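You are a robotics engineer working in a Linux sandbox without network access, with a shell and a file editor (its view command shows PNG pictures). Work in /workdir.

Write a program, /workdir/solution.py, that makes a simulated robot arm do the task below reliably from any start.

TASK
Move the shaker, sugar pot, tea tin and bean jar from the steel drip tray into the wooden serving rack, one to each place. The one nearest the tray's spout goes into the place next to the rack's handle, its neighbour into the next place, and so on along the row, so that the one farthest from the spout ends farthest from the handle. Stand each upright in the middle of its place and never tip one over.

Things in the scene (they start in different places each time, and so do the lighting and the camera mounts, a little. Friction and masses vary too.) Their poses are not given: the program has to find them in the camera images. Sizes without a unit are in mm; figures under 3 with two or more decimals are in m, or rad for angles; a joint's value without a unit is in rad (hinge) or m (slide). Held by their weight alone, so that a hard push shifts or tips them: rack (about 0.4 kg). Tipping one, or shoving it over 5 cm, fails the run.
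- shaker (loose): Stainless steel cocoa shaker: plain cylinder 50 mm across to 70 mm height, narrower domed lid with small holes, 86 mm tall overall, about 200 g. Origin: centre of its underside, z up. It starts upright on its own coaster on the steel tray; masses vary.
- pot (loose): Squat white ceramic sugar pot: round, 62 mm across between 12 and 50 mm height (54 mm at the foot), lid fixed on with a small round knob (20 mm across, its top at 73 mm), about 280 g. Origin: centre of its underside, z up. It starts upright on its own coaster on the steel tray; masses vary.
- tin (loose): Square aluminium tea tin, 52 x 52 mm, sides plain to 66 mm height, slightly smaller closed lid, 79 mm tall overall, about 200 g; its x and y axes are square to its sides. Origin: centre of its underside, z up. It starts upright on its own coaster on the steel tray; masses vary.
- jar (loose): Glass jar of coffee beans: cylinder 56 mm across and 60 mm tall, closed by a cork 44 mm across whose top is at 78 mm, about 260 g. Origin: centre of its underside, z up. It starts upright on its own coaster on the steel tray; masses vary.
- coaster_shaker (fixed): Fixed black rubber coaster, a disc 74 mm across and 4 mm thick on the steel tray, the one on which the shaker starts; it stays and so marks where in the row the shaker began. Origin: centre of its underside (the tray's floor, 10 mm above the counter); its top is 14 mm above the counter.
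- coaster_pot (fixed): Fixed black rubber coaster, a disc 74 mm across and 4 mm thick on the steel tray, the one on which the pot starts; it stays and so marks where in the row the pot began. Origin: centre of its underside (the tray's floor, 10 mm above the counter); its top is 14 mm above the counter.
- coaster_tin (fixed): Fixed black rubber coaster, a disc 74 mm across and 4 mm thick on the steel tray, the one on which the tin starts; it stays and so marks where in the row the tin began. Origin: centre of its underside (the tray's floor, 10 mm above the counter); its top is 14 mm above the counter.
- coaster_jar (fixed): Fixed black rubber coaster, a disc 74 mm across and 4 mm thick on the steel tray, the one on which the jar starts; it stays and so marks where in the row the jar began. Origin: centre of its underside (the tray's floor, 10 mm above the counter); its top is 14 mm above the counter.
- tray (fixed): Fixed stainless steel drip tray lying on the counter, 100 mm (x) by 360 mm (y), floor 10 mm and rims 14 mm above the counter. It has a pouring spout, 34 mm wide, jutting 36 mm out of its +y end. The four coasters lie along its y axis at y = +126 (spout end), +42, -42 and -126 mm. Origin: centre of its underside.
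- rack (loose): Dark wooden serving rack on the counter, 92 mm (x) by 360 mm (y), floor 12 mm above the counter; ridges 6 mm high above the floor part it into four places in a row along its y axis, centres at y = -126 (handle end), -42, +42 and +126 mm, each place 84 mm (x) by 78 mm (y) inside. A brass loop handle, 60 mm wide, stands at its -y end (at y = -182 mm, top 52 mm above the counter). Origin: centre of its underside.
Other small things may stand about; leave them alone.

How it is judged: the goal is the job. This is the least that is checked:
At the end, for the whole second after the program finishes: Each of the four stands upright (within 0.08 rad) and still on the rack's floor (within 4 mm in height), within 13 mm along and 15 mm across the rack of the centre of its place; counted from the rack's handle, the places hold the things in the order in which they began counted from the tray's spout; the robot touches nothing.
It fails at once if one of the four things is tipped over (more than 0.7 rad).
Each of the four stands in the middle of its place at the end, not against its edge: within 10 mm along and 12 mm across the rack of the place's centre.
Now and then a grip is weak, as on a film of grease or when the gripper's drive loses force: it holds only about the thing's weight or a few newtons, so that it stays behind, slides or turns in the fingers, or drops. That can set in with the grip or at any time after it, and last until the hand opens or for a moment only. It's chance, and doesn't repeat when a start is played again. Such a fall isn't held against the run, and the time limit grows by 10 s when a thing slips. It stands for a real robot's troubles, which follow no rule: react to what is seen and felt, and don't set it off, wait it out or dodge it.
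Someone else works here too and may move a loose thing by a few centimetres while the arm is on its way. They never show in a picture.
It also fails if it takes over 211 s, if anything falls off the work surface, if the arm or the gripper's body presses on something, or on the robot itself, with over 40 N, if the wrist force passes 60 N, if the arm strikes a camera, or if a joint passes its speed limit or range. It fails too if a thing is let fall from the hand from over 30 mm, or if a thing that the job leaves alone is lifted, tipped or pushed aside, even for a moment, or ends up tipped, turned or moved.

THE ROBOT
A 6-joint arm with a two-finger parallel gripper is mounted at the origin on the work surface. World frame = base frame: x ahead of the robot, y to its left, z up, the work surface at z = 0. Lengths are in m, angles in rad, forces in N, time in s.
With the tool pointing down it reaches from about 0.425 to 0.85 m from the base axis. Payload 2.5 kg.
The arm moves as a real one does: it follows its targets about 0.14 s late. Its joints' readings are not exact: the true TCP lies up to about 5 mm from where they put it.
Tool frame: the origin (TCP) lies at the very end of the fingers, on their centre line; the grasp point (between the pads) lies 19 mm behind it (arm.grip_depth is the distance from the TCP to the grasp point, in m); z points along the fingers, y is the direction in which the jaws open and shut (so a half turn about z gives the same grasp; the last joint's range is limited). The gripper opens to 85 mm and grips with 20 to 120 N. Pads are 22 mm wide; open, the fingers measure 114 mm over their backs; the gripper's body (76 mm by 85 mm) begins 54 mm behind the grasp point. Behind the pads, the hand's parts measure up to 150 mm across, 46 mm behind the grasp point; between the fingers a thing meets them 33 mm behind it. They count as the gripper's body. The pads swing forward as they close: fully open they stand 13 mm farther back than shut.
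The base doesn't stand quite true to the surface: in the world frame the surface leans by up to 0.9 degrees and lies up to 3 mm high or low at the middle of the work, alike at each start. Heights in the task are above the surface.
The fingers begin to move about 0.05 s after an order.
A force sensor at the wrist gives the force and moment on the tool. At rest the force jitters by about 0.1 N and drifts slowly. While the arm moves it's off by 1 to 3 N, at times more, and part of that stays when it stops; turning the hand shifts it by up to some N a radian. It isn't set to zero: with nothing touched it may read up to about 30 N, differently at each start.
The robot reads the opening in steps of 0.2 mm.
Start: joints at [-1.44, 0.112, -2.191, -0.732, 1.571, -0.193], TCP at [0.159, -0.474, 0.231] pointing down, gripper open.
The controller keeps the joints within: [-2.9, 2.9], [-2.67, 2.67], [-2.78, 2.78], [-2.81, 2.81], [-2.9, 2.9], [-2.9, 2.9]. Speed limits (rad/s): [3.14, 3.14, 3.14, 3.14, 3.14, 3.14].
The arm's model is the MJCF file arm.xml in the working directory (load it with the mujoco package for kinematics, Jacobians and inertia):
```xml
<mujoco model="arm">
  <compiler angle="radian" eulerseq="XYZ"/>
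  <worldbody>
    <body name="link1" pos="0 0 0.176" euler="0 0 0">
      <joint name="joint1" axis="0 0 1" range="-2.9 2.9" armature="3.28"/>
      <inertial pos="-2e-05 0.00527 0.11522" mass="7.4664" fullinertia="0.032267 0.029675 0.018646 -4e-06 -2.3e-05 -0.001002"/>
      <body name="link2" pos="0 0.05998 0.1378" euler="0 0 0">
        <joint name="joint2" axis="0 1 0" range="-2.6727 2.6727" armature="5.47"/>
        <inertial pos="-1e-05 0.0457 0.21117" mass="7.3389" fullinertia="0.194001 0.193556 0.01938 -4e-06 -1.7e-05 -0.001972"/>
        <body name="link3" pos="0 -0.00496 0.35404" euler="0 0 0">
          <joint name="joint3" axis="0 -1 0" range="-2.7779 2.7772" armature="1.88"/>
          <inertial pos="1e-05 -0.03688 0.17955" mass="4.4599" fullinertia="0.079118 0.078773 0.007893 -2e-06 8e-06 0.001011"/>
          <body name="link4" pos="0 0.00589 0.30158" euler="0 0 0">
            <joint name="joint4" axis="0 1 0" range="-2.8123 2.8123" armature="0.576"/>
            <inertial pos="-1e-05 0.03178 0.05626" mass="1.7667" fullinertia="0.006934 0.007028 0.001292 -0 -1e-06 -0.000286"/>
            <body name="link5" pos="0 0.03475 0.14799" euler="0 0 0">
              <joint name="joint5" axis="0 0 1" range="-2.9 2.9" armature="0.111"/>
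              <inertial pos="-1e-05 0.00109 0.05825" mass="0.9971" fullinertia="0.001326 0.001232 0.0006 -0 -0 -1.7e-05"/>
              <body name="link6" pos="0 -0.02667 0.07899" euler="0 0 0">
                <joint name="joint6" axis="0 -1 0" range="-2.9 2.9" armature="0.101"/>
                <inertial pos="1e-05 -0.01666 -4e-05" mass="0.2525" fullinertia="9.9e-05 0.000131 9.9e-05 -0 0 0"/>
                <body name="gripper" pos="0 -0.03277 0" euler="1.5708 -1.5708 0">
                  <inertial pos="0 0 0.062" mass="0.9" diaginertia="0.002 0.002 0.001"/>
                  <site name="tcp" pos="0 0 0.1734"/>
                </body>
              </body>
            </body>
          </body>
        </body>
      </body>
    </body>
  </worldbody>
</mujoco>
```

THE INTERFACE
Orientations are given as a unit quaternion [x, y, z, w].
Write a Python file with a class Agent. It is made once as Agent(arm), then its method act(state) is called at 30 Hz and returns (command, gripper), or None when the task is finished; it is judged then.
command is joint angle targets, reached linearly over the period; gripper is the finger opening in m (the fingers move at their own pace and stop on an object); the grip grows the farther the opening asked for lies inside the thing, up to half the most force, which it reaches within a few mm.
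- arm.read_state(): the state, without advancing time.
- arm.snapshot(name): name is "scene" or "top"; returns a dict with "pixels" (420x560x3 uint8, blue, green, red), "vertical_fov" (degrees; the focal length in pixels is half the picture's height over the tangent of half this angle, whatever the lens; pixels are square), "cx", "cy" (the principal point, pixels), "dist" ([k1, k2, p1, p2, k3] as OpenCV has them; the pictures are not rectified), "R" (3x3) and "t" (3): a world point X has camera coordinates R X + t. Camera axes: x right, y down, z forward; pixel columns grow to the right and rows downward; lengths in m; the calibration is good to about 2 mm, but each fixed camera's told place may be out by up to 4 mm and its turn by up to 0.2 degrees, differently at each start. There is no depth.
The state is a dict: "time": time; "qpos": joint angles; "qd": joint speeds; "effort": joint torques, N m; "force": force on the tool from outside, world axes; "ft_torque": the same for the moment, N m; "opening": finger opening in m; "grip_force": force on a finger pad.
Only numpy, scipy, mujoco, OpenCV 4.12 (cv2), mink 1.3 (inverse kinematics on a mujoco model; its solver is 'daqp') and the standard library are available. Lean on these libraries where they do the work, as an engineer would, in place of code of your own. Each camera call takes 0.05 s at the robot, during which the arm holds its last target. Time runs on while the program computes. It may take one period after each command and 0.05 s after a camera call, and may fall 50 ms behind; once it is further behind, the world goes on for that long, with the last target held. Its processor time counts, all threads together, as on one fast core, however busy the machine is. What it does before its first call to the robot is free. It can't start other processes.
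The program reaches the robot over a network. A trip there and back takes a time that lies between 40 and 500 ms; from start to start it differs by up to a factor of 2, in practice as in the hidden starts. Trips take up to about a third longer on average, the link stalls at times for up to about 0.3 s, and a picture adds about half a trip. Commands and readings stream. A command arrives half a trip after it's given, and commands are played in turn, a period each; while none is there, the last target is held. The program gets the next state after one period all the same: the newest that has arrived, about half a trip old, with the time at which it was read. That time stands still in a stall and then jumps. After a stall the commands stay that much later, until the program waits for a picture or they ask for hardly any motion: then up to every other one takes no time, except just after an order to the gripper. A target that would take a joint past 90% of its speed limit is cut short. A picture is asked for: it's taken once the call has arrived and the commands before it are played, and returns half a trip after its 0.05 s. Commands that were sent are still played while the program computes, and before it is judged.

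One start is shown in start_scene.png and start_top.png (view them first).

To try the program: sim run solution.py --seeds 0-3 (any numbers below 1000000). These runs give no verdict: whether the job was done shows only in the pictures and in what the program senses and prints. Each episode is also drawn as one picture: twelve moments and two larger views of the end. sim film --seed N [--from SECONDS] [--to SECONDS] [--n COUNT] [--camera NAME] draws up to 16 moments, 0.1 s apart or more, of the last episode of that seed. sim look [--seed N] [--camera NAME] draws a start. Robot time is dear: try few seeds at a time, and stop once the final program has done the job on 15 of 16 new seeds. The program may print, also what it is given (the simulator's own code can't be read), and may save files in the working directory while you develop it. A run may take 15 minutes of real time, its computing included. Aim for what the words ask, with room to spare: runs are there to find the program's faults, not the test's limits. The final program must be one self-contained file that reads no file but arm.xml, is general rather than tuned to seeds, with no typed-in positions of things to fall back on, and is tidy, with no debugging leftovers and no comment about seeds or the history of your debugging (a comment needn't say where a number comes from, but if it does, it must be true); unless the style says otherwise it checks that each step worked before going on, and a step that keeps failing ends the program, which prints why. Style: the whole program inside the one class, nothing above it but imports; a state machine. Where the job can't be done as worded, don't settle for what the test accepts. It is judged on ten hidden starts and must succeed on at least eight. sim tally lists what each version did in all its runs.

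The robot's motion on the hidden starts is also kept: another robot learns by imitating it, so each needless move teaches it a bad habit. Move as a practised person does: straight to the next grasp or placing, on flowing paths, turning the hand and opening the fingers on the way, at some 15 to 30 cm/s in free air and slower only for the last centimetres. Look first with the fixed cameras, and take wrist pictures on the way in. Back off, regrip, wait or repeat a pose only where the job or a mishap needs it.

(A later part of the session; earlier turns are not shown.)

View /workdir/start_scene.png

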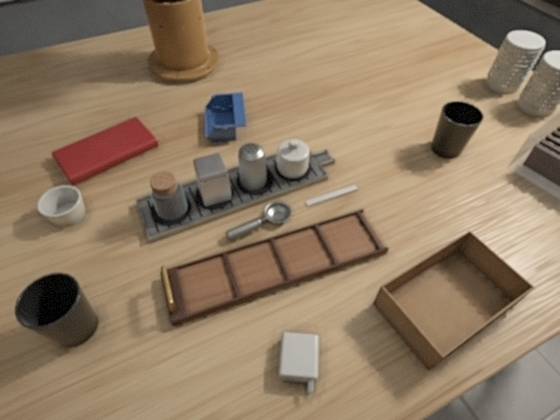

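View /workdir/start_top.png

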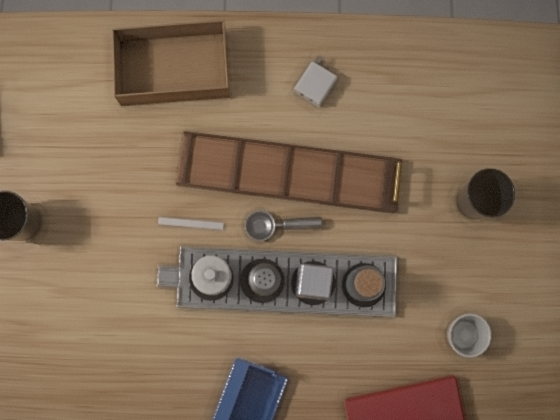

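```bash
cd /workdir; cat > solution.py <<'E'
import itertools
from collections import Counter, deque
from types import SimpleNamespace

import cv2
import mink
import mujoco
import numpy as np
from scipy.ndimage import gaussian_filter1d
from scipy.optimize import least_squares, linear_sum_assignment
from scipy.spatial.transform import Rotation


class Agent:
    """Moves four things from the drip tray into the serving rack, keeping their order.

    A state machine. Each state is a method that may queue motion and returns the next state,
    which runs once that motion has been sent, or at once if the motion's guard trips:

        survey -> choose -> sight -> grip -> carry -> aim -> touch -> release -> choose ...
        choose -> inspect -> done;  a mishap leads through recover and hunt back to choose

    A pose is [x, y, z, yaw]: of a thing's underside, or of the TCP with the jaws along yaw.
    """

    # Outlines as (radius or half width, height), and which of their corners show as rims.
    PROFILE = {
        "shaker": [(.025, 0), (.025, .070), (.022, .079), (.015, .085)],
        "pot": [(.027, 0), (.031, .012), (.031, .050), (.029, .055), (.008, .060), (.010, .073)],
        "tin": [(.026, 0), (.026, .066), (.024, .067), (.024, .079)],
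        "jar": [(.028, 0), (.028, .060), (.022, .066), (.022, .078)],
    }
    RIMS = {"shaker": (0, 3), "pot": (0, 3, 5), "tin": (0, 3), "jar": (0, 2, 3)}
    ROW = np.array([-.126, -.042, .042, .126])  # coasters and places along their board's y axis
    COASTER_TOP, RACK_FLOOR = .014, .012

    PERIOD = 1 / 30
    SPEED, ACCELERATION = .28, 1.1
    OPEN, SQUEEZE = .085, .016
    GRASP_BELOW_TOP = .024  # keeps the thing's top clear of the palm
    HOVER = .122            # TCP height at which the open hand passes over the things
    LIFT = .062             # enough for the fingertips to clear a thing that stays behind
    AIM_HEIGHT = .040       # of the held thing above the rack's floor for the last look
    TOUCH_FORCE, BUMP_FORCE = 3.0, 20.0
    OFF_CENTRE = (.009, .007)  # most that is accepted across and along the rack
    GOOD_MATCH, MIN_VISIBLE = .30, .30
    MAX_TRIES = 5

    def __init__(self, arm):
        cv2.setNumThreads(1)
        self.arm = arm
        self.model = mujoco.MjModel.from_xml_path("arm.xml")
        self.data = mujoco.MjData(self.model)
        self.config = mink.Configuration(self.model)
        self.task = mink.FrameTask("tcp", "site", position_cost=1.0, orientation_cost=.3)
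        self.limits = [mink.ConfigurationLimit(self.model, min_distance_from_limits=.02)]

        self.state = self.survey
        self.reading = None
        self.hand = None            # the pose last commanded
        self.opening = self.OPEN    # the opening last commanded
        self.path = deque()
        self.guard = None
        self.tries = Counter()

        self.plane = np.zeros(3)    # the counter's height and its slopes along x and y
        self.mount = {"top": np.zeros(6), "scene": np.zeros(6)}
        self.lens = {}
        self.pose = {}
        self.skin = {}
        self.place = {}             # thing -> index of its place, counted from the handle
        self.thing = None
        self.floor_error = None     # how far above its seen height the rack's floor was felt

    def act(self, reading):
        self.reading = reading
        if self.path and self.guard and (alarm := self.guard()):
            self.path.clear()
            self.state = alarm
        while not self.path:
            if self.state is None:
                return None
            self.guard = None
            self.state = self.state()
        self.hand = self.path.popleft()
        return self.joints_for(self.hand), self.opening

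    # ------------------------------------------------------------------ states

    def survey(self):
        """Find the boards and the things, and give each thing its place."""
        self.config.update(self.reading["qpos"])
        self.hand = self.tcp()
        self.lookout = self.hand.copy()
        asked = self.reading["time"]
        views = [self.picture("top"), self.picture("scene")]
        self.delay = (self.reading["time"] - asked) / 3 + .2
        if self.find_boards(views) and self.find_things(views):
            print("From the spout:", ", ".join(sorted(self.place, key=self.place.get)))
            return self.choose
        self.pose.clear()
        return self.retry("finding the tray, the rack and the four things", self.survey)

    def choose(self):
        """Go to the next thing: first any that is astray in the rack, else the nearest."""
        waiting = [name for name in self.place if not self.in_place(name)]
        if not waiting:
            self.thing = None
            self.travel(self.hand)
            return self.inspect
        self.thing = min(waiting, key=lambda name: (
            self.support(self.pose[name]) == self.COASTER_TOP,
            np.linalg.norm(self.pose[name][:2] - self.hand[:2])))
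        self.travel(self.grasp_pose(self.thing))
        return self.sight

    def sight(self):
        """Look again from above the thing, in case it was moved, and reach down around it."""
        if self.thing not in self.refresh([self.picture("scene")]):
            print(f"The {self.thing} is not to be seen from here")
            return self.step_aside
        if self.in_place(self.thing):
            return self.choose
        if self.retry(f"moving the {self.thing}", self.grip) is None:
            return None
        grasp = self.grasp_pose(self.thing)
        if np.linalg.norm(grasp[:2] - self.hand[:2]) > .003 or abs(grasp[3] - self.hand[3]) > .1:
            self.move([[*grasp[:2], self.hand[2], grasp[3]], grasp], blend=.008, landing=.06)
        else:
            self.move([grasp], landing=.06)
        self.rest_force = self.reading["force"]
        self.guard = self.watch_bump
        self.deadline = None
        return self.grip

    def grip(self):
        """Close the fingers and wait until they hold something of the right width."""
        width, now = self.width(self.thing), self.reading["time"]
        if self.deadline is None:
            self.opening = width - self.SQUEEZE
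            self.deadline = now + self.delay + 1.2
        if self.watch_bump(2 * self.BUMP_FORCE):
            return self.recover
        if self.reading["grip_force"] > 20 and abs(self.reading["opening"] - width) < .006:
            return self.carry
        if now > self.deadline:
            print(f"No firm grip on the {self.thing}")
            return self.recover
        self.hold()
        return self.grip

    def carry(self):
        """Lift the thing and take it, round the others, to just above its place."""
        start, tcp = self.pose.pop(self.thing), self.tcp()
        self.last_seen = start
        # The jaws have centred the thing across them; along the pads it stays as it was.
        self.hang = tcp[2] - start[2]
        self.held_opening = self.reading["opening"]
        self.carry_to(self.place_pose(self.thing))
        return self.aim

    def aim(self):
        """Look at the rack and at how the thing hangs, then lower it to just above the floor."""
        self.hold(.12)
        return self.lower

    def lower(self):
        view = self.picture("scene")
        if self.watch_load():
            return self.recover
        slid = self.sight_held(view)
        if slid is None:
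            print(f"The {self.thing} is not to be seen in the hand")
        self.refresh([view])
        del self.pose[self.thing]
        self.slid = slid or 0
        if self.slid > .008:
            print(f"The {self.thing} hangs {self.slid * 1000:.0f} mm low")
        target = self.place_pose(self.thing)
        self.floor = target[2] + self.hang
        margin = .007 if self.floor_error is None else self.floor_error + .0015
        target[2] = self.floor + margin + self.slid
        if np.linalg.norm(target[:2] - self.hand[:2]) > .005:
            self.move([[*target[:2], self.hand[2], target[3]], target], blend=.005, landing=.03)
        else:
            self.move([target], landing=.03)
        self.rest_force = self.reading["force"]
        self.guard = lambda: self.watch_load() or (self.touch if self.pressed() > 8 else None)
        return self.touch

    def touch(self):
        """Creep down until the rack is felt, slowly enough for the link's delay."""
        if self.watch_load():
            return self.recover
        if self.pressed() > self.TOUCH_FORCE:
            error = self.tcp()[2] - self.floor
            if abs(error) < .008:
                self.floor_error = error
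        elif self.hand[2] > self.floor - .010:
            self.path.append(self.hand - [0, 0, .003 / self.delay * self.PERIOD, 0])
            return self.touch
        self.pose[self.thing] = self.place_pose(self.thing)
        self.let_go()
        return self.release

    def release(self):
        """Wait until the fingers have left the thing."""
        if self.reading["opening"] > self.width(self.thing) + .003:
            return self.choose
        if self.reading["time"] > self.deadline:
            return self.give_up("the fingers do not open")
        self.hold()
        return self.release

    def inspect(self):
        """Check that all four stand in the middle of their places."""
        views = [self.picture("scene")]
        seen = self.refresh(views)
        if len(seen) < len(self.pose) - 1:
            seen |= self.refresh(views + [self.picture("top")])
        if len(seen) < len(self.pose) - 1:
            return self.step_aside
        return self.done if all(map(self.in_place, self.place)) else self.choose

    def done(self):
        for name in sorted(self.place, key=self.place.get):
            across, along = 1000 * self.off_centre(name)
            print(f"Place {self.place[name] + 1}: {name}, {along:+.0f} mm along, {across:+.0f} mm across")
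        print("Done")

    def recover(self):
        """After a bump, a poor grip or a lost load: open the hand and rise clear."""
        self.pose.setdefault(self.thing, self.last_seen)
        self.let_go()
        self.hold(.15)
        self.travel(self.path[-1])
        return self.hunt

    def step_aside(self):
        """Take the arm out of the cameras' way."""
        if self.retry("finding every thing standing upright", self.hunt) is None:
            return None
        self.travel(self.lookout, self.lookout[2])
        return self.hunt

    def hunt(self):
        """Search for whatever has gone astray, with both cameras."""
        views = [self.picture("scene"), self.picture("top")]
        seen = self.refresh(views, span=.25)
        if self.thing in seen or len(seen) == len(self.pose) - 1:
            return self.choose
        return self.step_aside

    def retry(self, step, state):
        self.tries[step] += 1
        return state if self.tries[step] <= self.MAX_TRIES else self.give_up(f"{step} keeps failing")

    @staticmethod
    def give_up(reason):
        print(f"Stopped: {reason}")

    # ------------------------------------------------------------------ feeling

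    def tcp(self):
        self.data.qpos[:] = self.reading["qpos"]
        mujoco.mj_kinematics(self.model, self.data)
        site = self.data.site("tcp")
        jaws = -site.xmat.reshape(3, 3)[:, 1]
        return np.array([*site.xpos, np.arctan2(jaws[1], jaws[0])])

    def pressed(self):
        return self.reading["force"][2] - self.rest_force[2]

    def watch_bump(self, limit=BUMP_FORCE):
        if np.linalg.norm(self.reading["force"] - self.rest_force) > limit:
            print(f"Bumped into something at the {self.thing}")
            return self.recover

    def watch_load(self):
        if self.reading["opening"] < self.opening + .001:
            print(f"The {self.thing} has slipped out")
            return self.recover

    # ------------------------------------------------------------------ geometry

    @staticmethod
    def spin(yaw):
        c, s = np.cos(yaw), np.sin(yaw)
        return np.array([[c, -s, 0], [s, c, 0], [0, 0, 1]])

    @staticmethod
    def nearest_turn(yaw, near, period=np.pi):
        return near + (yaw - near + period / 2) % period - period / 2

    def width(self, name):
        return 2 * max(radius for radius, _ in self.PROFILE[name])

    def radius(self, name):
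        return self.width(name) / 2 * (1.3 if name == "tin" else 1)

    def counter(self, points, plane=None):
        height, slope_x, slope_y = self.plane if plane is None else plane
        return height + slope_x * (points[..., 0] - .6) + slope_y * points[..., 1]

    def from_board(self, pose, local, plane=None):
        points = np.asarray(local, float) @ self.spin(pose[3]).T + [pose[0], pose[1], 0]
        points[..., 2] += self.counter(points, plane)
        return points

    def to_board(self, board, points):
        pose = self.pose[board]
        return (points[..., :2] - pose[:2]) @ self.spin(pose[3])[:2, :2]

    def support(self, points):
        """Height above the counter at which a thing stands at these points."""
        on = [(np.abs(self.to_board(board, points)) < [.05, .18]).all(axis=-1) for board in ("tray", "rack")]
        return np.select(on, [self.COASTER_TOP, self.RACK_FLOOR], 0.0)

    def clearance(self, points):
        """Distance from each point to the nearest thing but the one being moved."""
        return np.min([np.linalg.norm(points[..., :2] - self.pose[name][:2], axis=-1) - self.radius(name)
                       for name in self.place if name != self.thing], axis=0)

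    def place_pose(self, name):
        rack = self.pose["rack"]
        centre = self.from_board(rack, [0, self.ROW[self.place[name]], self.RACK_FLOOR])
        return np.array([*centre, self.nearest_turn(rack[3], self.hand[3])])

    def off_centre(self, name):
        return self.to_board("rack", self.pose[name]) - [0, self.ROW[self.place[name]]]

    def in_place(self, name):
        return (np.abs(self.off_centre(name)) < self.OFF_CENTRE).all()

    def grasp_pose(self, name):
        """Jaws across the row, or as near to that as leaves room for the open fingers."""
        pose = self.pose[name]
        board = "tray" if self.support(pose) == self.COASTER_TOP else "rack"
        across = self.nearest_turn(self.pose[board][3], 0)
        if name == "tin":
            square = self.nearest_turn(pose[3], across, np.pi / 2)
            yaws = np.array([square, self.nearest_turn(square + np.pi / 2, across)])
        else:
            yaws = across + np.radians(np.arange(-90, 90, 15))
        jaws = np.c_[np.cos(yaws), np.sin(yaws)]
        room = self.clearance(pose[:2] + np.multiply.outer([-.06, -.045, .045, .06], jaws)).min(axis=0)
        yaw = yaws[np.argmax(np.minimum(room, .022) - .002 * np.abs(yaws - across))]
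        height = self.PROFILE[name][-1][1] - self.GRASP_BELOW_TOP - self.arm.grip_depth
        return np.array([pose[0], pose[1], pose[2] + height, yaw])

    # ------------------------------------------------------------------ moving

    def joints_for(self, pose):
        pointing_down = np.array([[0, -1, 0], [-1, 0, 0], [0, 0, -1.0]])
        rotation = mink.SO3.from_matrix(self.spin(pose[3]) @ pointing_down)
        self.task.set_target(mink.SE3.from_rotation_and_translation(rotation, pose[:3]))
        for _ in range(2):
            velocity = mink.solve_ik(self.config, [self.task], 1.0, "daqp", 1e-6, limits=self.limits)
            self.config.integrate_inplace(velocity, 1.0)
        return self.config.q

    def hold(self, seconds=PERIOD):
        pose = self.path[-1] if self.path else self.hand
        self.path.extend([pose] * round(seconds / self.PERIOD))

    def let_go(self):
        self.opening = self.OPEN
        self.deadline = self.reading["time"] + self.delay + 2

    def move(self, waypoints, blend=.015, landing=SPEED):
        """Queue a path through the waypoints with rounded corners, ending at rest.

        The last centimetre is taken no faster than the landing speed.
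        """
        corners = np.array([self.hand, *waypoints])
        metric = [1, 1, 1, .15]  # a radian of turn takes as long as 15 cm of travel

        def distances(poses):
            return np.r_[0, np.cumsum(np.linalg.norm(np.diff(poses, axis=0) * metric, axis=1))]

        def at(where, marks, poses):
            return np.column_stack([np.interp(where, marks, column) for column in poses.T])

        marks = distances(corners)
        if marks[-1] < .001:
            return
        count = int(marks[-1] / .001) + 3
        poses = at(np.linspace(0, marks[-1], count), marks, corners)
        poses = np.pad(poses, ((count, count), (0, 0)), "reflect", reflect_type="odd")
        poses = gaussian_filter1d(poses, min(blend / .001, count / 4), axis=0)[count:-count]

        s = distances(poses)
        bend = np.linalg.norm(np.gradient(np.gradient(poses * metric, s, axis=0), s, axis=0), axis=1)
        cap = np.minimum(self.SPEED ** 2, self.ACCELERATION / (bend + 1e-6))
        cap[s > s[-1] - .01] = np.minimum(cap[s > s[-1] - .01], landing ** 2)
        cap[[0, -1]] = 0
        speed = np.sqrt((cap + 2 * self.ACCELERATION * np.abs(s[:, None] - s)).min(axis=1))
        times = np.r_[0, np.cumsum(2 * np.diff(s) / (speed[1:] + speed[:-1]))]
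        ticks = np.arange(-1, int(times[-1] / self.PERIOD) + 4) * self.PERIOD
        self.path.extend(gaussian_filter1d(at(ticks, times, poses), 1, axis=0, mode="nearest")[1:-1])
        self.path[-1] = corners[-1]

    def travel(self, target, height=HOVER):
        """With the open hand: straight up until it is clear, then over to above the target."""
        start = self.hand
        end = np.array([target[0], target[1], self.counter(target) + height, target[3]])
        if np.linalg.norm(end[:2] - start[:2]) < .01:
            return self.move([end])
        clear = np.array([start[0], start[1], max(start[2], self.counter(start) + self.HOVER - .005), start[3]])
        share = np.linspace(0, 1, 21)[:, None]
        arc = clear + share * (end - clear)
        arc[:, 2:3] += 4 * share * (1 - share) * (.012 + abs(end[2] - clear[2]) / 4)
        # Bow outwards where the straight line would pass too near the base.
        reach = np.linalg.norm(arc[:, :2], axis=1, keepdims=True)
        arc[:, :2] *= np.maximum(1, min(.45, reach[0, 0], reach[-1, 0]) / reach)
        self.move(arc)

    def carry_to(self, target):
        """With the load: up, then along the shortest curve that keeps clear of the others."""
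        start = self.hand
        share = np.linspace(0, 1, 41)[:, None]
        weights = np.array([1, 3, 3, 1]) * share ** np.arange(4) * (1 - share) ** np.arange(3, -1, -1)
        out, into = (self.spin(pose[3])[:2, 0] for pose in (start, target))
        curves = np.array([weights @ [start[:2], start[:2] + a * out, target[:2] + b * into, target[:2]]
                           for a, b in itertools.product(np.arange(-.18, .19, .02), repeat=2)])
        gaps = self.clearance(curves) - self.radius(self.thing)
        lengths = np.linalg.norm(np.diff(curves, axis=1), axis=2).sum(axis=1)
        best = np.argmin(lengths + 25 * np.maximum(.03 - gaps, 0).mean(axis=1))
        end = target + [0, 0, self.hang + self.AIM_HEIGHT, 0]
        top = start[2] + self.LIFT
        if gaps[best].min() < .006:
            best = np.argmin(lengths)
            top = end[2] = target[2] + self.hang + self.HOVER - self.RACK_FLOOR
        eased = share * share * (3 - 2 * share)
        self.move(np.c_[curves[best], top + share ** 4 * (end[2] - top), start[3] + eased * (end[3] - start[3])])
        self.guard = self.watch_load

    # ------------------------------------------------------------------ cameras

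    def picture(self, camera):
        shot = self.arm.snapshot(camera)
        self.reading = self.arm.read_state()
        height, width = shot["pixels"].shape[:2]
        focal = height / 2 / np.tan(np.radians(shot["vertical_fov"]) / 2)
        K = np.array([[focal, 0, shot["cx"]], [0, focal, shot["cy"]], [0, 0, 1]])
        if camera not in self.lens:
            self.lens[camera] = cv2.initUndistortRectifyMap(
                K, np.asarray(shot["dist"]), None, K, (width, height), cv2.CV_32FC1)
        image = cv2.remap(shot["pixels"], *self.lens[camera], cv2.INTER_CUBIC, borderMode=cv2.BORDER_REPLICATE)
        # Log brightness, red against blue, green against both: shadows change only the first.
        mix = np.float32([[1 / 3, 1 / 3, 1 / 3], [-1, 0, 1], [-.5, 1, -.5]])
        colour = cv2.transform(cv2.GaussianBlur(np.log(np.float32(image) + 40), (0, 0), .7), mix)
        gx, gy = (cv2.Sobel(colour, -1, *order, scale=1 / 8) for order in ((1, 0), (0, 1)))
        tensor = cv2.merge([cv2.transform(a * b, np.float32([[1, 1.5, 1.5]]))
                            for a, b in ((gx, gx), (gx, gy), (gy, gy))])
        view = SimpleNamespace(camera=camera, K=K, R=np.asarray(shot["R"]), t=np.asarray(shot["t"]),
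                               colour=colour, tensor=tensor)
        self.orient(view, self.mount[camera])
        view.free = self.robot_mask(view)
        return view

    @staticmethod
    def orient(view, mount):
        """Apply a correction (shift, rotation vector) to the camera's told pose."""
        view.eye = mount[:3] - view.R.T @ view.t
        view.M = view.K @ Rotation.from_rotvec(mount[3:]).as_matrix() @ view.R

    @staticmethod
    def project(view, points):
        p = (points - view.eye) @ view.M.T
        return p[..., :2] / p[..., 2:]

    @staticmethod
    def sample(image, pixels):
        return cv2.remap(image, np.float32(pixels), None, cv2.INTER_LINEAR)

    def robot_mask(self, view):
        """1 where the robot, taken as chains of spheres, leaves the view free."""
        tcp, half = self.tcp(), self.reading["opening"] / 2
        chains = [[(0, .085, .040), (0, .17, .046), (0, .27, .050)]]
        chains += [[(side * (half + .005), .014, .013), (side * (half + .010), .045, .016),
                    (side * (half + .020), .070, .021), (side * .03, .10, .022)] for side in (-1, 1)]
        chains = [[(*tcp[:3] + self.spin(tcp[3]) @ [x, 0, z], r) for x, z, r in chain] for chain in chains]
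        chains.append([(*self.data.body(f"link{i}").xpos, r) for i, r in ((3, .08), (4, .08), (5, .055), (6, .055))])
        free = np.ones(view.colour.shape[:2], np.float32)
        for chain in chains:
            spheres = np.vstack([np.linspace(a, b, 8) for a, b in itertools.pairwise(chain)])
            depths = (spheres[:, :3] - view.eye) @ view.M[2]
            for pixel, depth, radius in zip(self.project(view, spheres[:, :3]), depths, spheres[:, 3]):
                if depth > .1:
                    cv2.circle(free, np.int32(pixel.round()), round(view.K[0, 0] * radius / depth), 0, -1)
        return free

    def free_view(self, name, pose, view):
        """1 where neither the robot nor another thing stands before this one."""
        free = view.free.copy()
        for other, profile in self.PROFILE.items():
            at = self.pose.get(other)
            if other == name or at is None:
                continue
            nearer = np.linalg.norm(view.eye[:2] - at[:2]) < np.linalg.norm(view.eye[:2] - pose[:2])
            if nearer or name not in self.PROFILE:
                solid = np.vstack([self.ring(r + .002, z, other == "tin") for r, z in profile])
                pixels = self.project(view, solid @ self.spin(at[3]).T + at[:3])
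                cv2.fillConvexPoly(free, cv2.convexHull(np.int32(pixels.round())), 0)
        return free

    # ------------------------------------------------------------------ models

    @staticmethod
    def ring(radius, z, square=False):
        count = 4 if square else max(8, int(radius / .0008))
        angle = (np.arange(count + 1) + .5) * 2 * np.pi / count
        radius *= np.sqrt(2) if square else 1
        return np.c_[radius * np.cos(angle), radius * np.sin(angle), np.full(count + 1, z)]

    @staticmethod
    def strokes(lines, step):
        """Evenly spaced points on polylines, and the tangents there."""
        starts = np.vstack([line[:-1] for line in lines])
        spans = np.vstack([line[1:] for line in lines]) - starts
        lengths = np.linalg.norm(spans, axis=1)
        counts = np.maximum(1, np.round(lengths / step)).astype(int)
        index = np.repeat(np.arange(len(counts)), counts)
        share = (np.arange(len(index)) - (np.cumsum(counts) - counts)[index] + .5) / counts[index]
        return starts[index] + share[:, None] * spans[index], (spans / lengths[:, None])[index]

    def tray_edges(self):
        half = [(0, -.18), (.05, -.18), (.05, .18), (.017, .18), (.017, .216), (0, .216)]
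        lines = [[(side * x, y, .012) for x, y in half] for side in (-1, 1)]
        return self.strokes(lines + [self.ring(.037, .013) + [0, y, 0] for y in self.ROW], .008)

    def rack_edges(self, eye):
        """A ridge shows its foot on the side that faces the camera, its crest on the other."""
        foot, crest = self.RACK_FLOOR, self.RACK_FLOOR + .006
        lines = []
        for side in (-1, 1):
            z = 0 if side * eye[0] > .046 else crest
            lines.append([(side * .046, -.18, z), (side * .046, .18, z)])
            for y in self.ROW:
                z = foot if side * eye[0] < .042 else crest
                lines.append([(side * .042, y - .036, z), (side * .042, y + .036, z)])
                z = foot if side * (eye[1] - y) < .039 else crest
                lines.append([(-.039, y + side * .039, z), (.039, y + side * .039, z)])
        return self.strokes(lines, .012)

    def thing_edges(self, name, eye):
        """The rims and flanks that the thing doesn't itself hide."""
        profile, square = np.array(self.PROFILE[name]), name == "tin"
        if square:
            flanks = list(itertools.product((-1, 1), repeat=2))
        else:
            flanks = np.outer([1, -1], [-eye[1], eye[0]]) / np.hypot(*eye[:2])
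        body = profile[profile[:, 0] > .015]
        lines = [self.ring(*profile[i], square) for i in self.RIMS[name]]
        lines += [np.c_[np.outer(body[:, 0], flank), body[:, 1]] for flank in flanks]
        points, tangents = self.strokes(lines, .005)
        rays = points[:, None] + np.outer(np.arange(.003, .09, .004), eye / np.linalg.norm(eye))
        reach = np.linalg.norm(rays[..., :2], axis=2, ord=np.inf if square else 2)
        hidden = (reach < np.interp(rays[..., 2], profile[:, 1], profile[:, 0], right=0) - .0005).any(axis=1)
        return points[~hidden], tangents[~hidden]

    def edges(self, name, pose, view):
        turn = self.spin(pose[3])
        eye = (view.eye - pose[:3]) @ turn
        if name in self.PROFILE:
            points, tangents = self.thing_edges(name, eye)
            return points @ turn.T + pose[:3], tangents @ turn.T
        points, tangents = self.tray_edges() if name == "tray" else self.rack_edges(eye)
        return self.from_board(pose, points), tangents @ turn.T

    def lid(self, name, pose):
        """Points on top of a thing, where its colour is sampled."""
        radius, z = self.PROFILE[name][3]
        return np.vstack([self.ring(.8 * radius, z)[::2], self.ring(.45 * radius, z)[::2]]) + pose[:3]

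    # ------------------------------------------------------------------ fitting

    def match(self, name, pose, view, free, shifts):
        """For each shift of the pose: the evidence in the view, and the share of edges in sight."""
        points, tangents = self.edges(name, pose, view)
        along = self.project(view, points + .001 * tangents) - self.project(view, points)
        lengths = np.linalg.norm(along, axis=1)
        tx, ty = np.float32(along.T / lengths)
        weights = np.float32(lengths / lengths.sum())
        pixels = self.project_shifted(view, points, shifts)
        xx, xy, yy = cv2.split(self.sample(view.tensor, pixels))
        across = xx * ty * ty - 2 * xy * tx * ty + yy * tx * tx
        strength = np.sqrt(np.maximum(across - 1.5 * (xx + yy - across), 0))
        in_sight = self.sample(free, pixels)
        evidence = (in_sight * (strength / (strength + .04) - .15)) @ weights
        if (name, view.camera) in self.skin:
            pixels = self.project_shifted(view, self.lid(name, pose), shifts)
            unlike = (self.sample(view.colour, pixels) - self.skin[name, view.camera]) / np.float32([.6, .14, .08])
            likeness = np.exp(-(unlike ** 2).sum(axis=2))
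            evidence += .2 * (self.sample(free, pixels) * (likeness - .6)).mean(axis=1)
        return evidence, in_sight @ weights

    @staticmethod
    def project_shifted(view, points, shifts):
        a, b = np.float32(view.M @ (points - view.eye).T), np.float32(view.M @ shifts.T)
        u, v, w = a[:, None, :] + b[:, :, None]
        return cv2.merge([u / w, v / w])

    def best_of(self, name, pose, views, shifts, turns=(0,)):
        """The best pose among the shifts and turns, with its score and its share in sight."""
        masks = [self.free_view(name, pose, view) for view in views]
        evidence, in_sight = np.array([
            np.sum([self.match(name, pose + [0, 0, 0, turn], view, free, shifts)
                    for view, free in zip(views, masks)], axis=0) for turn in turns]).transpose(1, 0, 2)
        i, j = np.unravel_index(np.argmax(evidence / np.sqrt(in_sight + .2)), evidence.shape)
        return SimpleNamespace(pose=pose + [*shifts[j], turns[i]], in_sight=in_sight[i, j],
                               score=evidence[i, j] / max(in_sight[i, j], self.MIN_VISIBLE))

    @staticmethod
    def ticks(span, step):
        return np.arange(-round(span / step), round(span / step) + 1) * step

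    def grid(self, span, step):
        x, y = np.meshgrid(*2 * [self.ticks(span, step)])
        return np.c_[x.ravel(), y.ravel(), np.zeros(x.size)]

    def fit(self, name, pose, views, span, swing):
        """Search within span and swing of a pose, coarsely and then finely."""
        swing = swing if name in ("tray", "rack", "tin") else 0
        step = .002 if span < .02 else .003
        turn_step = step / (.025 if name == "tin" else .13)
        shifts = self.grid(span, step)
        if name in self.PROFILE and span > .02:
            # A thing stands on whatever is beneath it, and never inside another.
            points = pose[:3] + shifts
            shifts[:, 2] = self.counter(points) + self.support(points) - pose[2]
            for other in self.place.keys() - {name} & self.pose.keys():
                apart = np.linalg.norm(pose[:2] + shifts[:, :2] - self.pose[other][:2], axis=1)
                shifts = shifts[apart > .045]
        found = self.best_of(name, pose, views, shifts, self.ticks(swing, turn_step))
        return self.best_of(name, found.pose, views, self.grid(step, step / 4),
                            self.ticks(turn_step * 2 / 3 if swing else 0, turn_step / 3))

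    def spot_boards(self, view):
        """Rough poses of the grey tray and the dark rack in the view, flattened onto the counter."""
        x, y = np.meshgrid(np.abs(np.arange(-64, 64) + .5), np.abs(np.arange(-200, 200) + .5))  # mm
        tray = -1.0 * ((x < 50) & (y < 180))
        rack = -1.0 * ((x < 46) & (y < 180)) + .7 * ((x < 42) & (y < 165) & (np.abs(y % 84 - 42) < 39))
        patterns = [cv2.resize(np.float32(p), None, fx=.25, fy=.25, interpolation=cv2.INTER_AREA) for p in (rack, tray)]
        rows, columns = patterns[0].shape
        x, y = np.meshgrid(self.ticks(.3, .004), self.ticks(.4, .004))
        grid = np.dstack([x, y, np.zeros_like(x)])
        centre = view.eye - view.M[2] * (view.eye[2] - self.COASTER_TOP) / view.M[2, 2]
        found = {"rack": [], "tray": []}
        for yaw in np.radians(np.arange(-90, 90, 3)):
            points = grid @ self.spin(yaw).T + centre
            pixels = self.project_shifted(view, points[0], points[:, 0] - points[0, 0])
            flat = cv2.remap(view.colour, pixels, None, cv2.INTER_LINEAR, borderMode=cv2.BORDER_REPLICATE)
            for name, pattern, channel in zip(found, patterns, cv2.split(flat)):
                _, score, _, (u, v) = cv2.minMaxLoc(cv2.matchTemplate(channel, pattern, cv2.TM_CCOEFF_NORMED))
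                middle = (points[v, u] + points[v + rows - 1, u + columns - 1]) / 2
                found[name].append((score, middle[0], middle[1], 0, yaw))
        return {name: np.array(max(poses)[1:]) for name, poses in found.items()}

    def find_boards(self, views):
        top = views[0]
        fits = {}
        for name, rough in self.spot_boards(top).items():
            # The spout is greyer, and the brass handle yellower, than the board's other end.
            mark = [(x, .2, .01) if name == "tray" else (x, -.182, .05) for x in self.ticks(.01, .005)]
            marks = np.array([mark + np.array([0, y, 0]) for y in self.ticks(.006, .002)])
            ways = [self.fit(name, rough + [0, 0, 0, turn], [top], .012, .04) for turn in (0, np.pi)]
            tints = [self.sample(top.colour, self.project(top, self.from_board(way.pose, marks)))[..., 1].mean(axis=1)
                     for way in ways]
            way = ways[np.argmin(np.mean(tints, axis=1)) if name == "tray" else np.argmax(np.max(tints, axis=1))]
            if way.score < self.GOOD_MATCH:
                return False
            fits[name] = [way.pose, self.fit(name, way.pose, views[1:], .014, .02).pose]
        self.calibrate(views, fits)
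        return True

    def calibrate(self, views, fits):
        """Make both cameras agree on the boards: their mounts, the counter's lean, the poses."""
        marks = np.array([(0, y, self.COASTER_TOP) for y in self.ROW])
        seen = [[self.project(view, self.from_board(poses[i], marks)) for poses in fits.values()]
                for i, view in enumerate(views)]
        spread = np.r_[2 * ([.002] * 3 + [.0015] * 3), .002, .01, .008]

        def unpack(x):
            poses = np.array([poses[0] for poses in fits.values()])
            poses[:, [0, 1, 3]] += x[15:].reshape(2, 3)
            return x[:12].reshape(2, 6), x[12:15], poses

        def residuals(x):
            mounts, plane, poses = unpack(x)
            errors = [x[:15] / spread]
            for view, mount, pixels in zip(views, mounts, seen):
                self.orient(view, mount)
                expected = [self.project(view, self.from_board(pose, marks, plane)) for pose in poses]
                errors.append(np.ravel(np.subtract(expected, pixels)) / .5)
            return np.concatenate(errors)

        mounts, self.plane, poses = unpack(least_squares(residuals, np.zeros(21), x_scale=.002, method="lm").x)
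        for view, mount in zip(views, mounts):
            self.mount[view.camera] = mount
            self.orient(view, mount)
        self.pose.update(zip(fits, poses))

    def find_things(self, views):
        """Tell which thing stands on which coaster by how well each outline fits there."""
        tray, names = self.pose["tray"], list(self.PROFILE)
        coasters = [np.array([*self.from_board(tray, [0, y, self.COASTER_TOP]), tray[3]]) for y in self.ROW[::-1]]
        fits = [[self.fit(name, coaster, views, .008, .3) for name in names] for coaster in coasters]
        for i, j in zip(*linear_sum_assignment([[-fit.score for fit in row] for row in fits])):
            if fits[i][j].score < self.GOOD_MATCH - .08:
                return False
            self.place[names[j]], self.pose[names[j]] = i, fits[i][j].pose
        for name, view in itertools.product(names, views):
            colours = self.sample(view.colour, self.project(view, self.lid(name, self.pose[name]))[None])
            self.skin[name, view.camera] = np.median(colours[0], axis=0)
        return True

    def refresh(self, views, span=.06):
        """Bring the loose things' poses up to date; return the names of those that were seen."""
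        seen = set()
        for name in ["rack", *self.place]:
            old = self.pose[name]
            found = self.fit(name, old, views, .004, .02 if name == "rack" else .08)
            if found.in_sight < self.MIN_VISIBLE:
                continue
            if found.score < self.GOOD_MATCH:
                found = self.fit(name, old, views, span if name == self.thing else .06, .25 if name == "rack" else .75)
            if found.score >= self.GOOD_MATCH:
                seen.add(name)
                self.pose[name] = found.pose
        return seen

    def sight_held(self, view):
        tcp = self.tcp()
        pose = tcp - [0, 0, self.hang, 0]
        self.pose[self.thing] = pose
        return 0.
E
cat > off.py <<'E'
import pickle,cv2,numpy as np,time
from types import SimpleNamespace
import solution
np.set_printoptions(suppress=True,linewidth=170,precision=2)
class Fake:
    grip_depth=.0187
    def snapshot(s,k): return s.d[k]
    def read_state(s): return s.st
def boot(d,st):
    f=Fake(); f.d=d; f.st=st; a=solution.Agent(f); a.reading=st
    t=time.process_time(); r=a.survey(); a.cpu=time.process_time()-t
    return a,f,r
def draw(a,v,raw,items,S=2):
    im=cv2.remap(raw,*a.lens[v.camera],cv2.INTER_CUBIC)
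    im=cv2.resize(im,None,fx=S,fy=S,interpolation=cv2.INTER_CUBIC)
    m=cv2.resize(np.uint8(v.free),None,fx=S,fy=S); cv2.drawContours(im,cv2.findContours(1-m,cv2.RETR_LIST,cv2.CHAIN_APPROX_NONE)[0],-1,(255,100,0),1)
    for n,p in items:
        for q in (a.project(v,a.edges(n,p,v)[0])+.5)*S-.5: cv2.circle(im,tuple(np.int32(np.round(q))),1,(0,255,0),-1)
    return im[50*S:370*S,110*S:450*S]
E
cat > t4.py <<'E'
from off import *
for i in range(12):
    d=pickle.load(open(f'data/cap{i}.pkl','rb')); a,f,r=boot(d,d['state']); print(i,r.__name__,round(a.cpu,2),a.pose['tray'],a.pose['rack'])
ims=[]
for e,c in ((0,1),(1,0)):
    d=pickle.load(open(f'data/cap{c}.pkl','rb')); a,f,r=boot(d,d['state'])
    log,pics,*_=pickle.load(open(f'data/exp{e}.pkl','rb'))
    for tag,dd,st in pics:
        f.d=dd;f.st=st; v=a.picture('scene'); k=tag.split()
        if k[0]=='grip': continue
        if k[0]=='aim':
            n=k[1]; hang=a.PROFILE[n][-1][1]-.024-.0187+.001
            p=a.tcp()-[0,0,hang,0]; a.pose[n]=p
            y,z=np.meshgrid(a.ticks(.012,.001),np.arange(-.045,.012,.001)); sh=np.c_[0*y.ravel(),y.ravel(),z.ravel()]@a.spin(p[3]).T
            r=a.best_of(n,p,[v],sh); print(tag,(r.pose-p)*1e3,round(r.score,2),round(r.in_sight,2))
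            ims.append(draw(a,v,dd['scene']['pixels'],[(n,r.pose)])); a.pose[n]=a.place_pose(n); continue
        print(tag)
        for n in ['rack',*a.place]:
            t=time.process_time();r=a.fit(n,a.pose[n],[v],.008,.02);t1=time.process_time();w=a.fit(n,a.pose[n],[v],.06,.25 if n=='rack' else .75);t2=time.process_time()
            g=a.grid(.06,.002); g=g[np.linalg.norm(g,axis=1)>.013]; x=a.best_of(n,a.pose[n],[v],g)
            print('    ',n.ljust(7),((r.pose-a.pose[n])*1e3)[[0,1,3]],round(r.score,2),round(r.in_sight,2),'| wide',((w.pose-r.pose)*1e3)[[0,1,3]],'| false',round(x.score,2),round(x.in_sight,2),'| ms',int((t1-t)*1e3),int((t2-t1)*1e3))
cv2.imwrite('pics/z.png',np.vstack([np.hstack(ims[:3]),np.hstack(ims[3:6]),np.hstack(ims[5:8])]))
E
python t4.py
```

View /workdir/pics/z.png

```text
From the spout: pot, shaker, jar, tin
0 choose 0.24 [ 0.66 -0.01  0.    0.13] [ 0.47  0.06  0.   -0.02]
From the spout: shaker, tin, pot, jar
1 choose 0.24 [ 0.47 -0.03  0.   -0.14] [0.67 0.04 0.   0.07]
From the spout: shaker, jar, pot, tin
2 choose 0.24 [ 0.65 -0.01  0.    0.03] [ 0.46 -0.04  0.   -0.1 ]
From the spout: jar, pot, shaker, tin
3 choose 0.25 [ 0.66 -0.05  0.    0.05] [0.47 0.05 0.   0.13]
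From the spout: tin, jar, pot, shaker
4 choose 0.25 [ 0.65 -0.01  0.   -0.06] [ 0.47  0.04  0.   -0.14]
From the spout: jar, tin, pot, shaker
5 choose 0.25 [ 0.48  0.    0.   -0.13] [ 0.66 -0.02  0.   -0.1 ]
From the spout: pot, jar, shaker, tin
6 choose 0.26 [ 0.66  0.04  0.   -0.08] [0.47 0.04 0.   0.1 ]
From the spout: pot, jar, shaker, tin
7 choose 0.25 [ 0.47 -0.04  0.   -0.05] [0.67 0.04 0.   0.1 ]
From the spout: jar, pot, shaker, tin
8 choose 0.24 [ 0.67  0.03  0.   -0.01] [ 0.47 -0.02  0.   -0.06]
From the spout: shaker, tin, jar, pot
9 choose 0.26 [0.66 0.05 0.   0.08] [ 0.47 -0.03  0.    0.12]
From the spout: jar, shaker, tin, pot
10 choose 0.25 [ 0.46 -0.    0.   -0.14] [ 0.65  0.05  0.   -0.11]
From the spout: jar, pot, shaker, tin
11 choose 0.26 [ 0.48 -0.03  0.   -0.1 ] [ 0.66 -0.05  0.    0.1 ]
From the spout: shaker, tin, pot, jar
hover jar
     rack    [0.  0.5 0. ] 0.57 1.0 | wide [0.   0.25 0.  ] | false 0.43 1.0 | ms 5 117
     shaker  [-0.5  0.   0. ] 0.38 1.0 | wide [-0.25  0.    0.  ] | false 0.32 1.0 | ms 2 27
     tin     [  0.    -0.5  -26.67] 0.44 1.0 | wide [  0.    -0.25 -13.33] | false 0.25 1.0 | ms 17 252
     pot     [ 2.5 -1.5  0. ] 0.46 1.0 | wide [-0.25  0.    0.  ] | false 0.29 1.0 | ms 14 17
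     jar     [ 1.  -0.5  0. ] 0.43 0.9 | wide [ 0.5  -0.25  0.  ] | false 0.32 0.91 | ms 2 6
aim jar [-0.27  3.99 -8.    0.  ] 0.44 0.52
hover shaker
     rack    [ 1.    1.   -5.13] 0.55 0.94 | wide [-0.25 -0.25 -2.56] | false 0.43 0.9 | ms 4 116
     shaker  [0. 0. 0.] 0.4 0.86 | wide [0. 0. 0.] | false 0.33 0.94 | ms 6 17
     tin     [  0.    -1.   -26.67] 0.43 1.0 | wide [ 0.   -0.5  26.67] | false 0.26 1.0 | ms 29 242
     pot     [ 2.5 -1.   0. ] 0.45 1.0 | wide [0.5  0.25 0.  ] | false 0.26 1.0 | ms 14 24
     jar     [2.  2.5 0. ] 0.43 1.0 | wide [ 1. -1.  0.] | false 0.22 1.0 | ms 2 7
aim shaker [-0.27  3.99 -2.    0.  ] 0.28 0.37
hover pot
     rack    [ 0.5   1.5  -5.13] 0.53 0.86 | wide [ 0.25  0.   -2.56] | false 0.43 0.82 | ms 4 117
     shaker  [3.  2.5 0. ] 0.38 1.0 | wide [0.  0.5 0. ] | false 0.22 1.0 | ms 6 16
     tin     [  0.5   -1.   -26.67] 0.44 1.0 | wide [-0.5   0.25 26.67] | false 0.29 1.0 | ms 21 267
     pot     [ 3.  -1.5  0. ] 0.51 0.77 | wide [0. 0. 0.] | false 0.29 1.0 | ms 14 11
     jar     [2.  1.5 0. ] 0.44 1.0 | wide [0.25 0.   0.  ] | false 0.22 1.0 | ms 2 6
aim pot [ 0.  0. -6.  0.] 0.56 0.43
hover tin
     rack    [ 1.    2.5  -5.13] 0.49 0.75 | wide [ 0.5  -0.25 -2.56] | false 0.41 0.71 | ms 4 120
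     shaker  [3. 3. 0.] 0.37 1.0 | wide [0. 0. 0.] | false 0.24 1.0 | ms 2 27
     tin     [ -0.5   -0.5  -26.67] 0.44 0.86 | wide [  1.25  -0.25 -13.33] | false 0.28 0.92 | ms 18 285
     pot     [2.5 3.  0. ] 0.55 1.0 | wide [-0.25  0.    0.  ] | false 0.2 1.0 | ms 14 6
     jar     [2.  2.5 0. ] 0.42 0.96 | wide [-0.5  0.5  0. ] | false 0.2 1.0 | ms 2 6
aim tin [ 0.  0. -1.  0.] 0.31 0.53
end
     rack    [ 1.5   2.5  -5.13] 0.42 0.62 | wide [-0.   -0.25 -2.56] | false 0.4 0.52 | ms 4 110
     shaker  [-2.  6.  0.] 0.38 1.0 | wide [ 5. -3.  0.] | false 0.2 1.0 | ms 1 15
     tin     [  1.     3.   -53.33] 0.4 0.86 | wide [-0.25  0.   13.33] | false 0.16 0.76 | ms 16 238
     pot     [3.  4.5 0. ] 0.52 0.39 | wide [0. 0. 0.] | false 0.18 0.94 | ms 14 17
     jar     [2.  1.5 0. ] 0.43 0.95 | wide [0.25 0.   0.  ] | false 0.21 0.94 | ms 2 6
From the spout: pot, shaker, jar, tin
hover tin
     rack    [ 0.   -1.5  -5.13] 0.52 0.5 | wide [ 0.    0.   -2.56] | false 0.35 0.53 | ms 4 113
     pot     [ 2.  -0.5  0. ] 0.57 0.95 | wide [ 0.25 -0.25  0.  ] | false 0.3 0.8 | ms 12 18
     shaker  [-0.5 -0.5  0. ] 0.52 1.0 | wide [-0.25 -0.25  0.  ] | false 0.42 1.0 | ms 2 16
     jar     [ 0.  -0.5  0. ] 0.58 0.57 | wide [0.  0.5 0. ] | false 0.22 1.0 | ms 14 17
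     tin     [  1.     0.5  -26.67] 0.55 0.73 | wide [ -0.25   0.25 -13.33] | false 0.33 0.9 | ms 28 205
aim tin [-0.09 -5.    7.    0.  ] 0.28 0.57
hover pot
     rack    [ 0.5  -1.5  -5.13] 0.47 0.9 | wide [ 0.25  0.   -2.56] | false 0.34 0.9 | ms 4 109
     pot     [ 2. -1.  0.] 0.56 0.95 | wide [ 0.25 -0.5   0.  ] | false 0.31 0.79 | ms 7 17
     shaker  [-2.   1.5  0. ] 0.51 1.0 | wide [-0.25  0.    0.  ] | false 0.42 1.0 | ms 13 15
     jar     [ 0.5 -0.5  0. ] 0.56 1.0 | wide [-0.5  0.5  0. ] | false 0.3 1.0 | ms 1 29
     tin     [ -0.5    0.   -53.33] 0.34 0.62 | wide [-1.    0.75 13.33] | false 0.25 0.66 | ms 19 225
aim pot [-0.02 -1.   -1.    0.  ] 0.54 0.46
hover jar
     rack    [1.5  0.5  5.13] 0.39 0.33 | wide [ 0.   -0.5  -5.13] | false 0.32 0.32 | ms 4 107
     pot     [ 4.5 -2.   0. ] 0.53 1.0 | wide [0.  0.5 0. ] | false 0.27 1.0 | ms 15 18
     shaker  [ 0.  -1.5  0. ] 0.56 0.47 | wide [0. 0. 0.] | false 0.45 0.47 | ms 1 16
     jar     [-0.5 -1.   0. ] 0.58 0.92 | wide [0.5  0.25 0.  ] | false 0.31 1.0 | ms 1 29
     tin     [-0.5  -2.5  53.33] 0.34 0.41 | wide [ -2.5    2.5  -93.33] | false 0.23 0.4 | ms 29 207
aim jar [ 0.  0. -1.  0.] 0.4 0.47
hover shaker
     rack    [ 1.5  -1.   -5.13] 0.43 0.52 | wide [0.   0.25 5.13] | false 0.31 0.5 | ms 4 99
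     pot     [ 6.  -2.5  0. ] 0.56 1.0 | wide [0.   0.25 0.  ] | false 0.3 1.0 | ms 1 25
     shaker  [-1.5  1.   0. ] 0.52 1.0 | wide [ 0.   -0.25  0.  ] | false 0.43 1.0 | ms 1 16
     jar     [ 0.  -2.5  0. ] 0.35 0.44 | wide [12.75 -8.    0.  ] | false 0.36 0.43 | ms 2 29
     tin     [-10.   -10.   -53.33] 0.0 0.0 | wide [-16.25 -17.75 413.33] | false 0.14 0.12 | ms 16 229
aim shaker [-0.02 -1.    4.    0.  ] 0.44 0.5
end
     rack    [ 0. -2.  0.] 0.39 0.62 | wide [ 0.   -0.25  0.  ] | false 0.3 0.58 | ms 3 94
     pot     [ 5. -2.  0.] 0.56 1.0 | wide [ 0.25 -0.25  0.  ] | false 0.29 1.0 | ms 1 23
     shaker  [ 1. -2.  0.] 0.48 0.93 | wide [-0.25  0.5   0.  ] | false 0.35 1.0 | ms 1 15
     jar     [ 2.5 -2.   0. ] 0.48 1.0 | wide [0.5 0.5 0. ] | false 0.39 1.0 | ms 4 14
     tin     [ 1.5 -3.5  0. ] 0.36 0.95 | wide [ -1.5   2.  -40. ] | false 0.24 0.94 | ms 16 223
```

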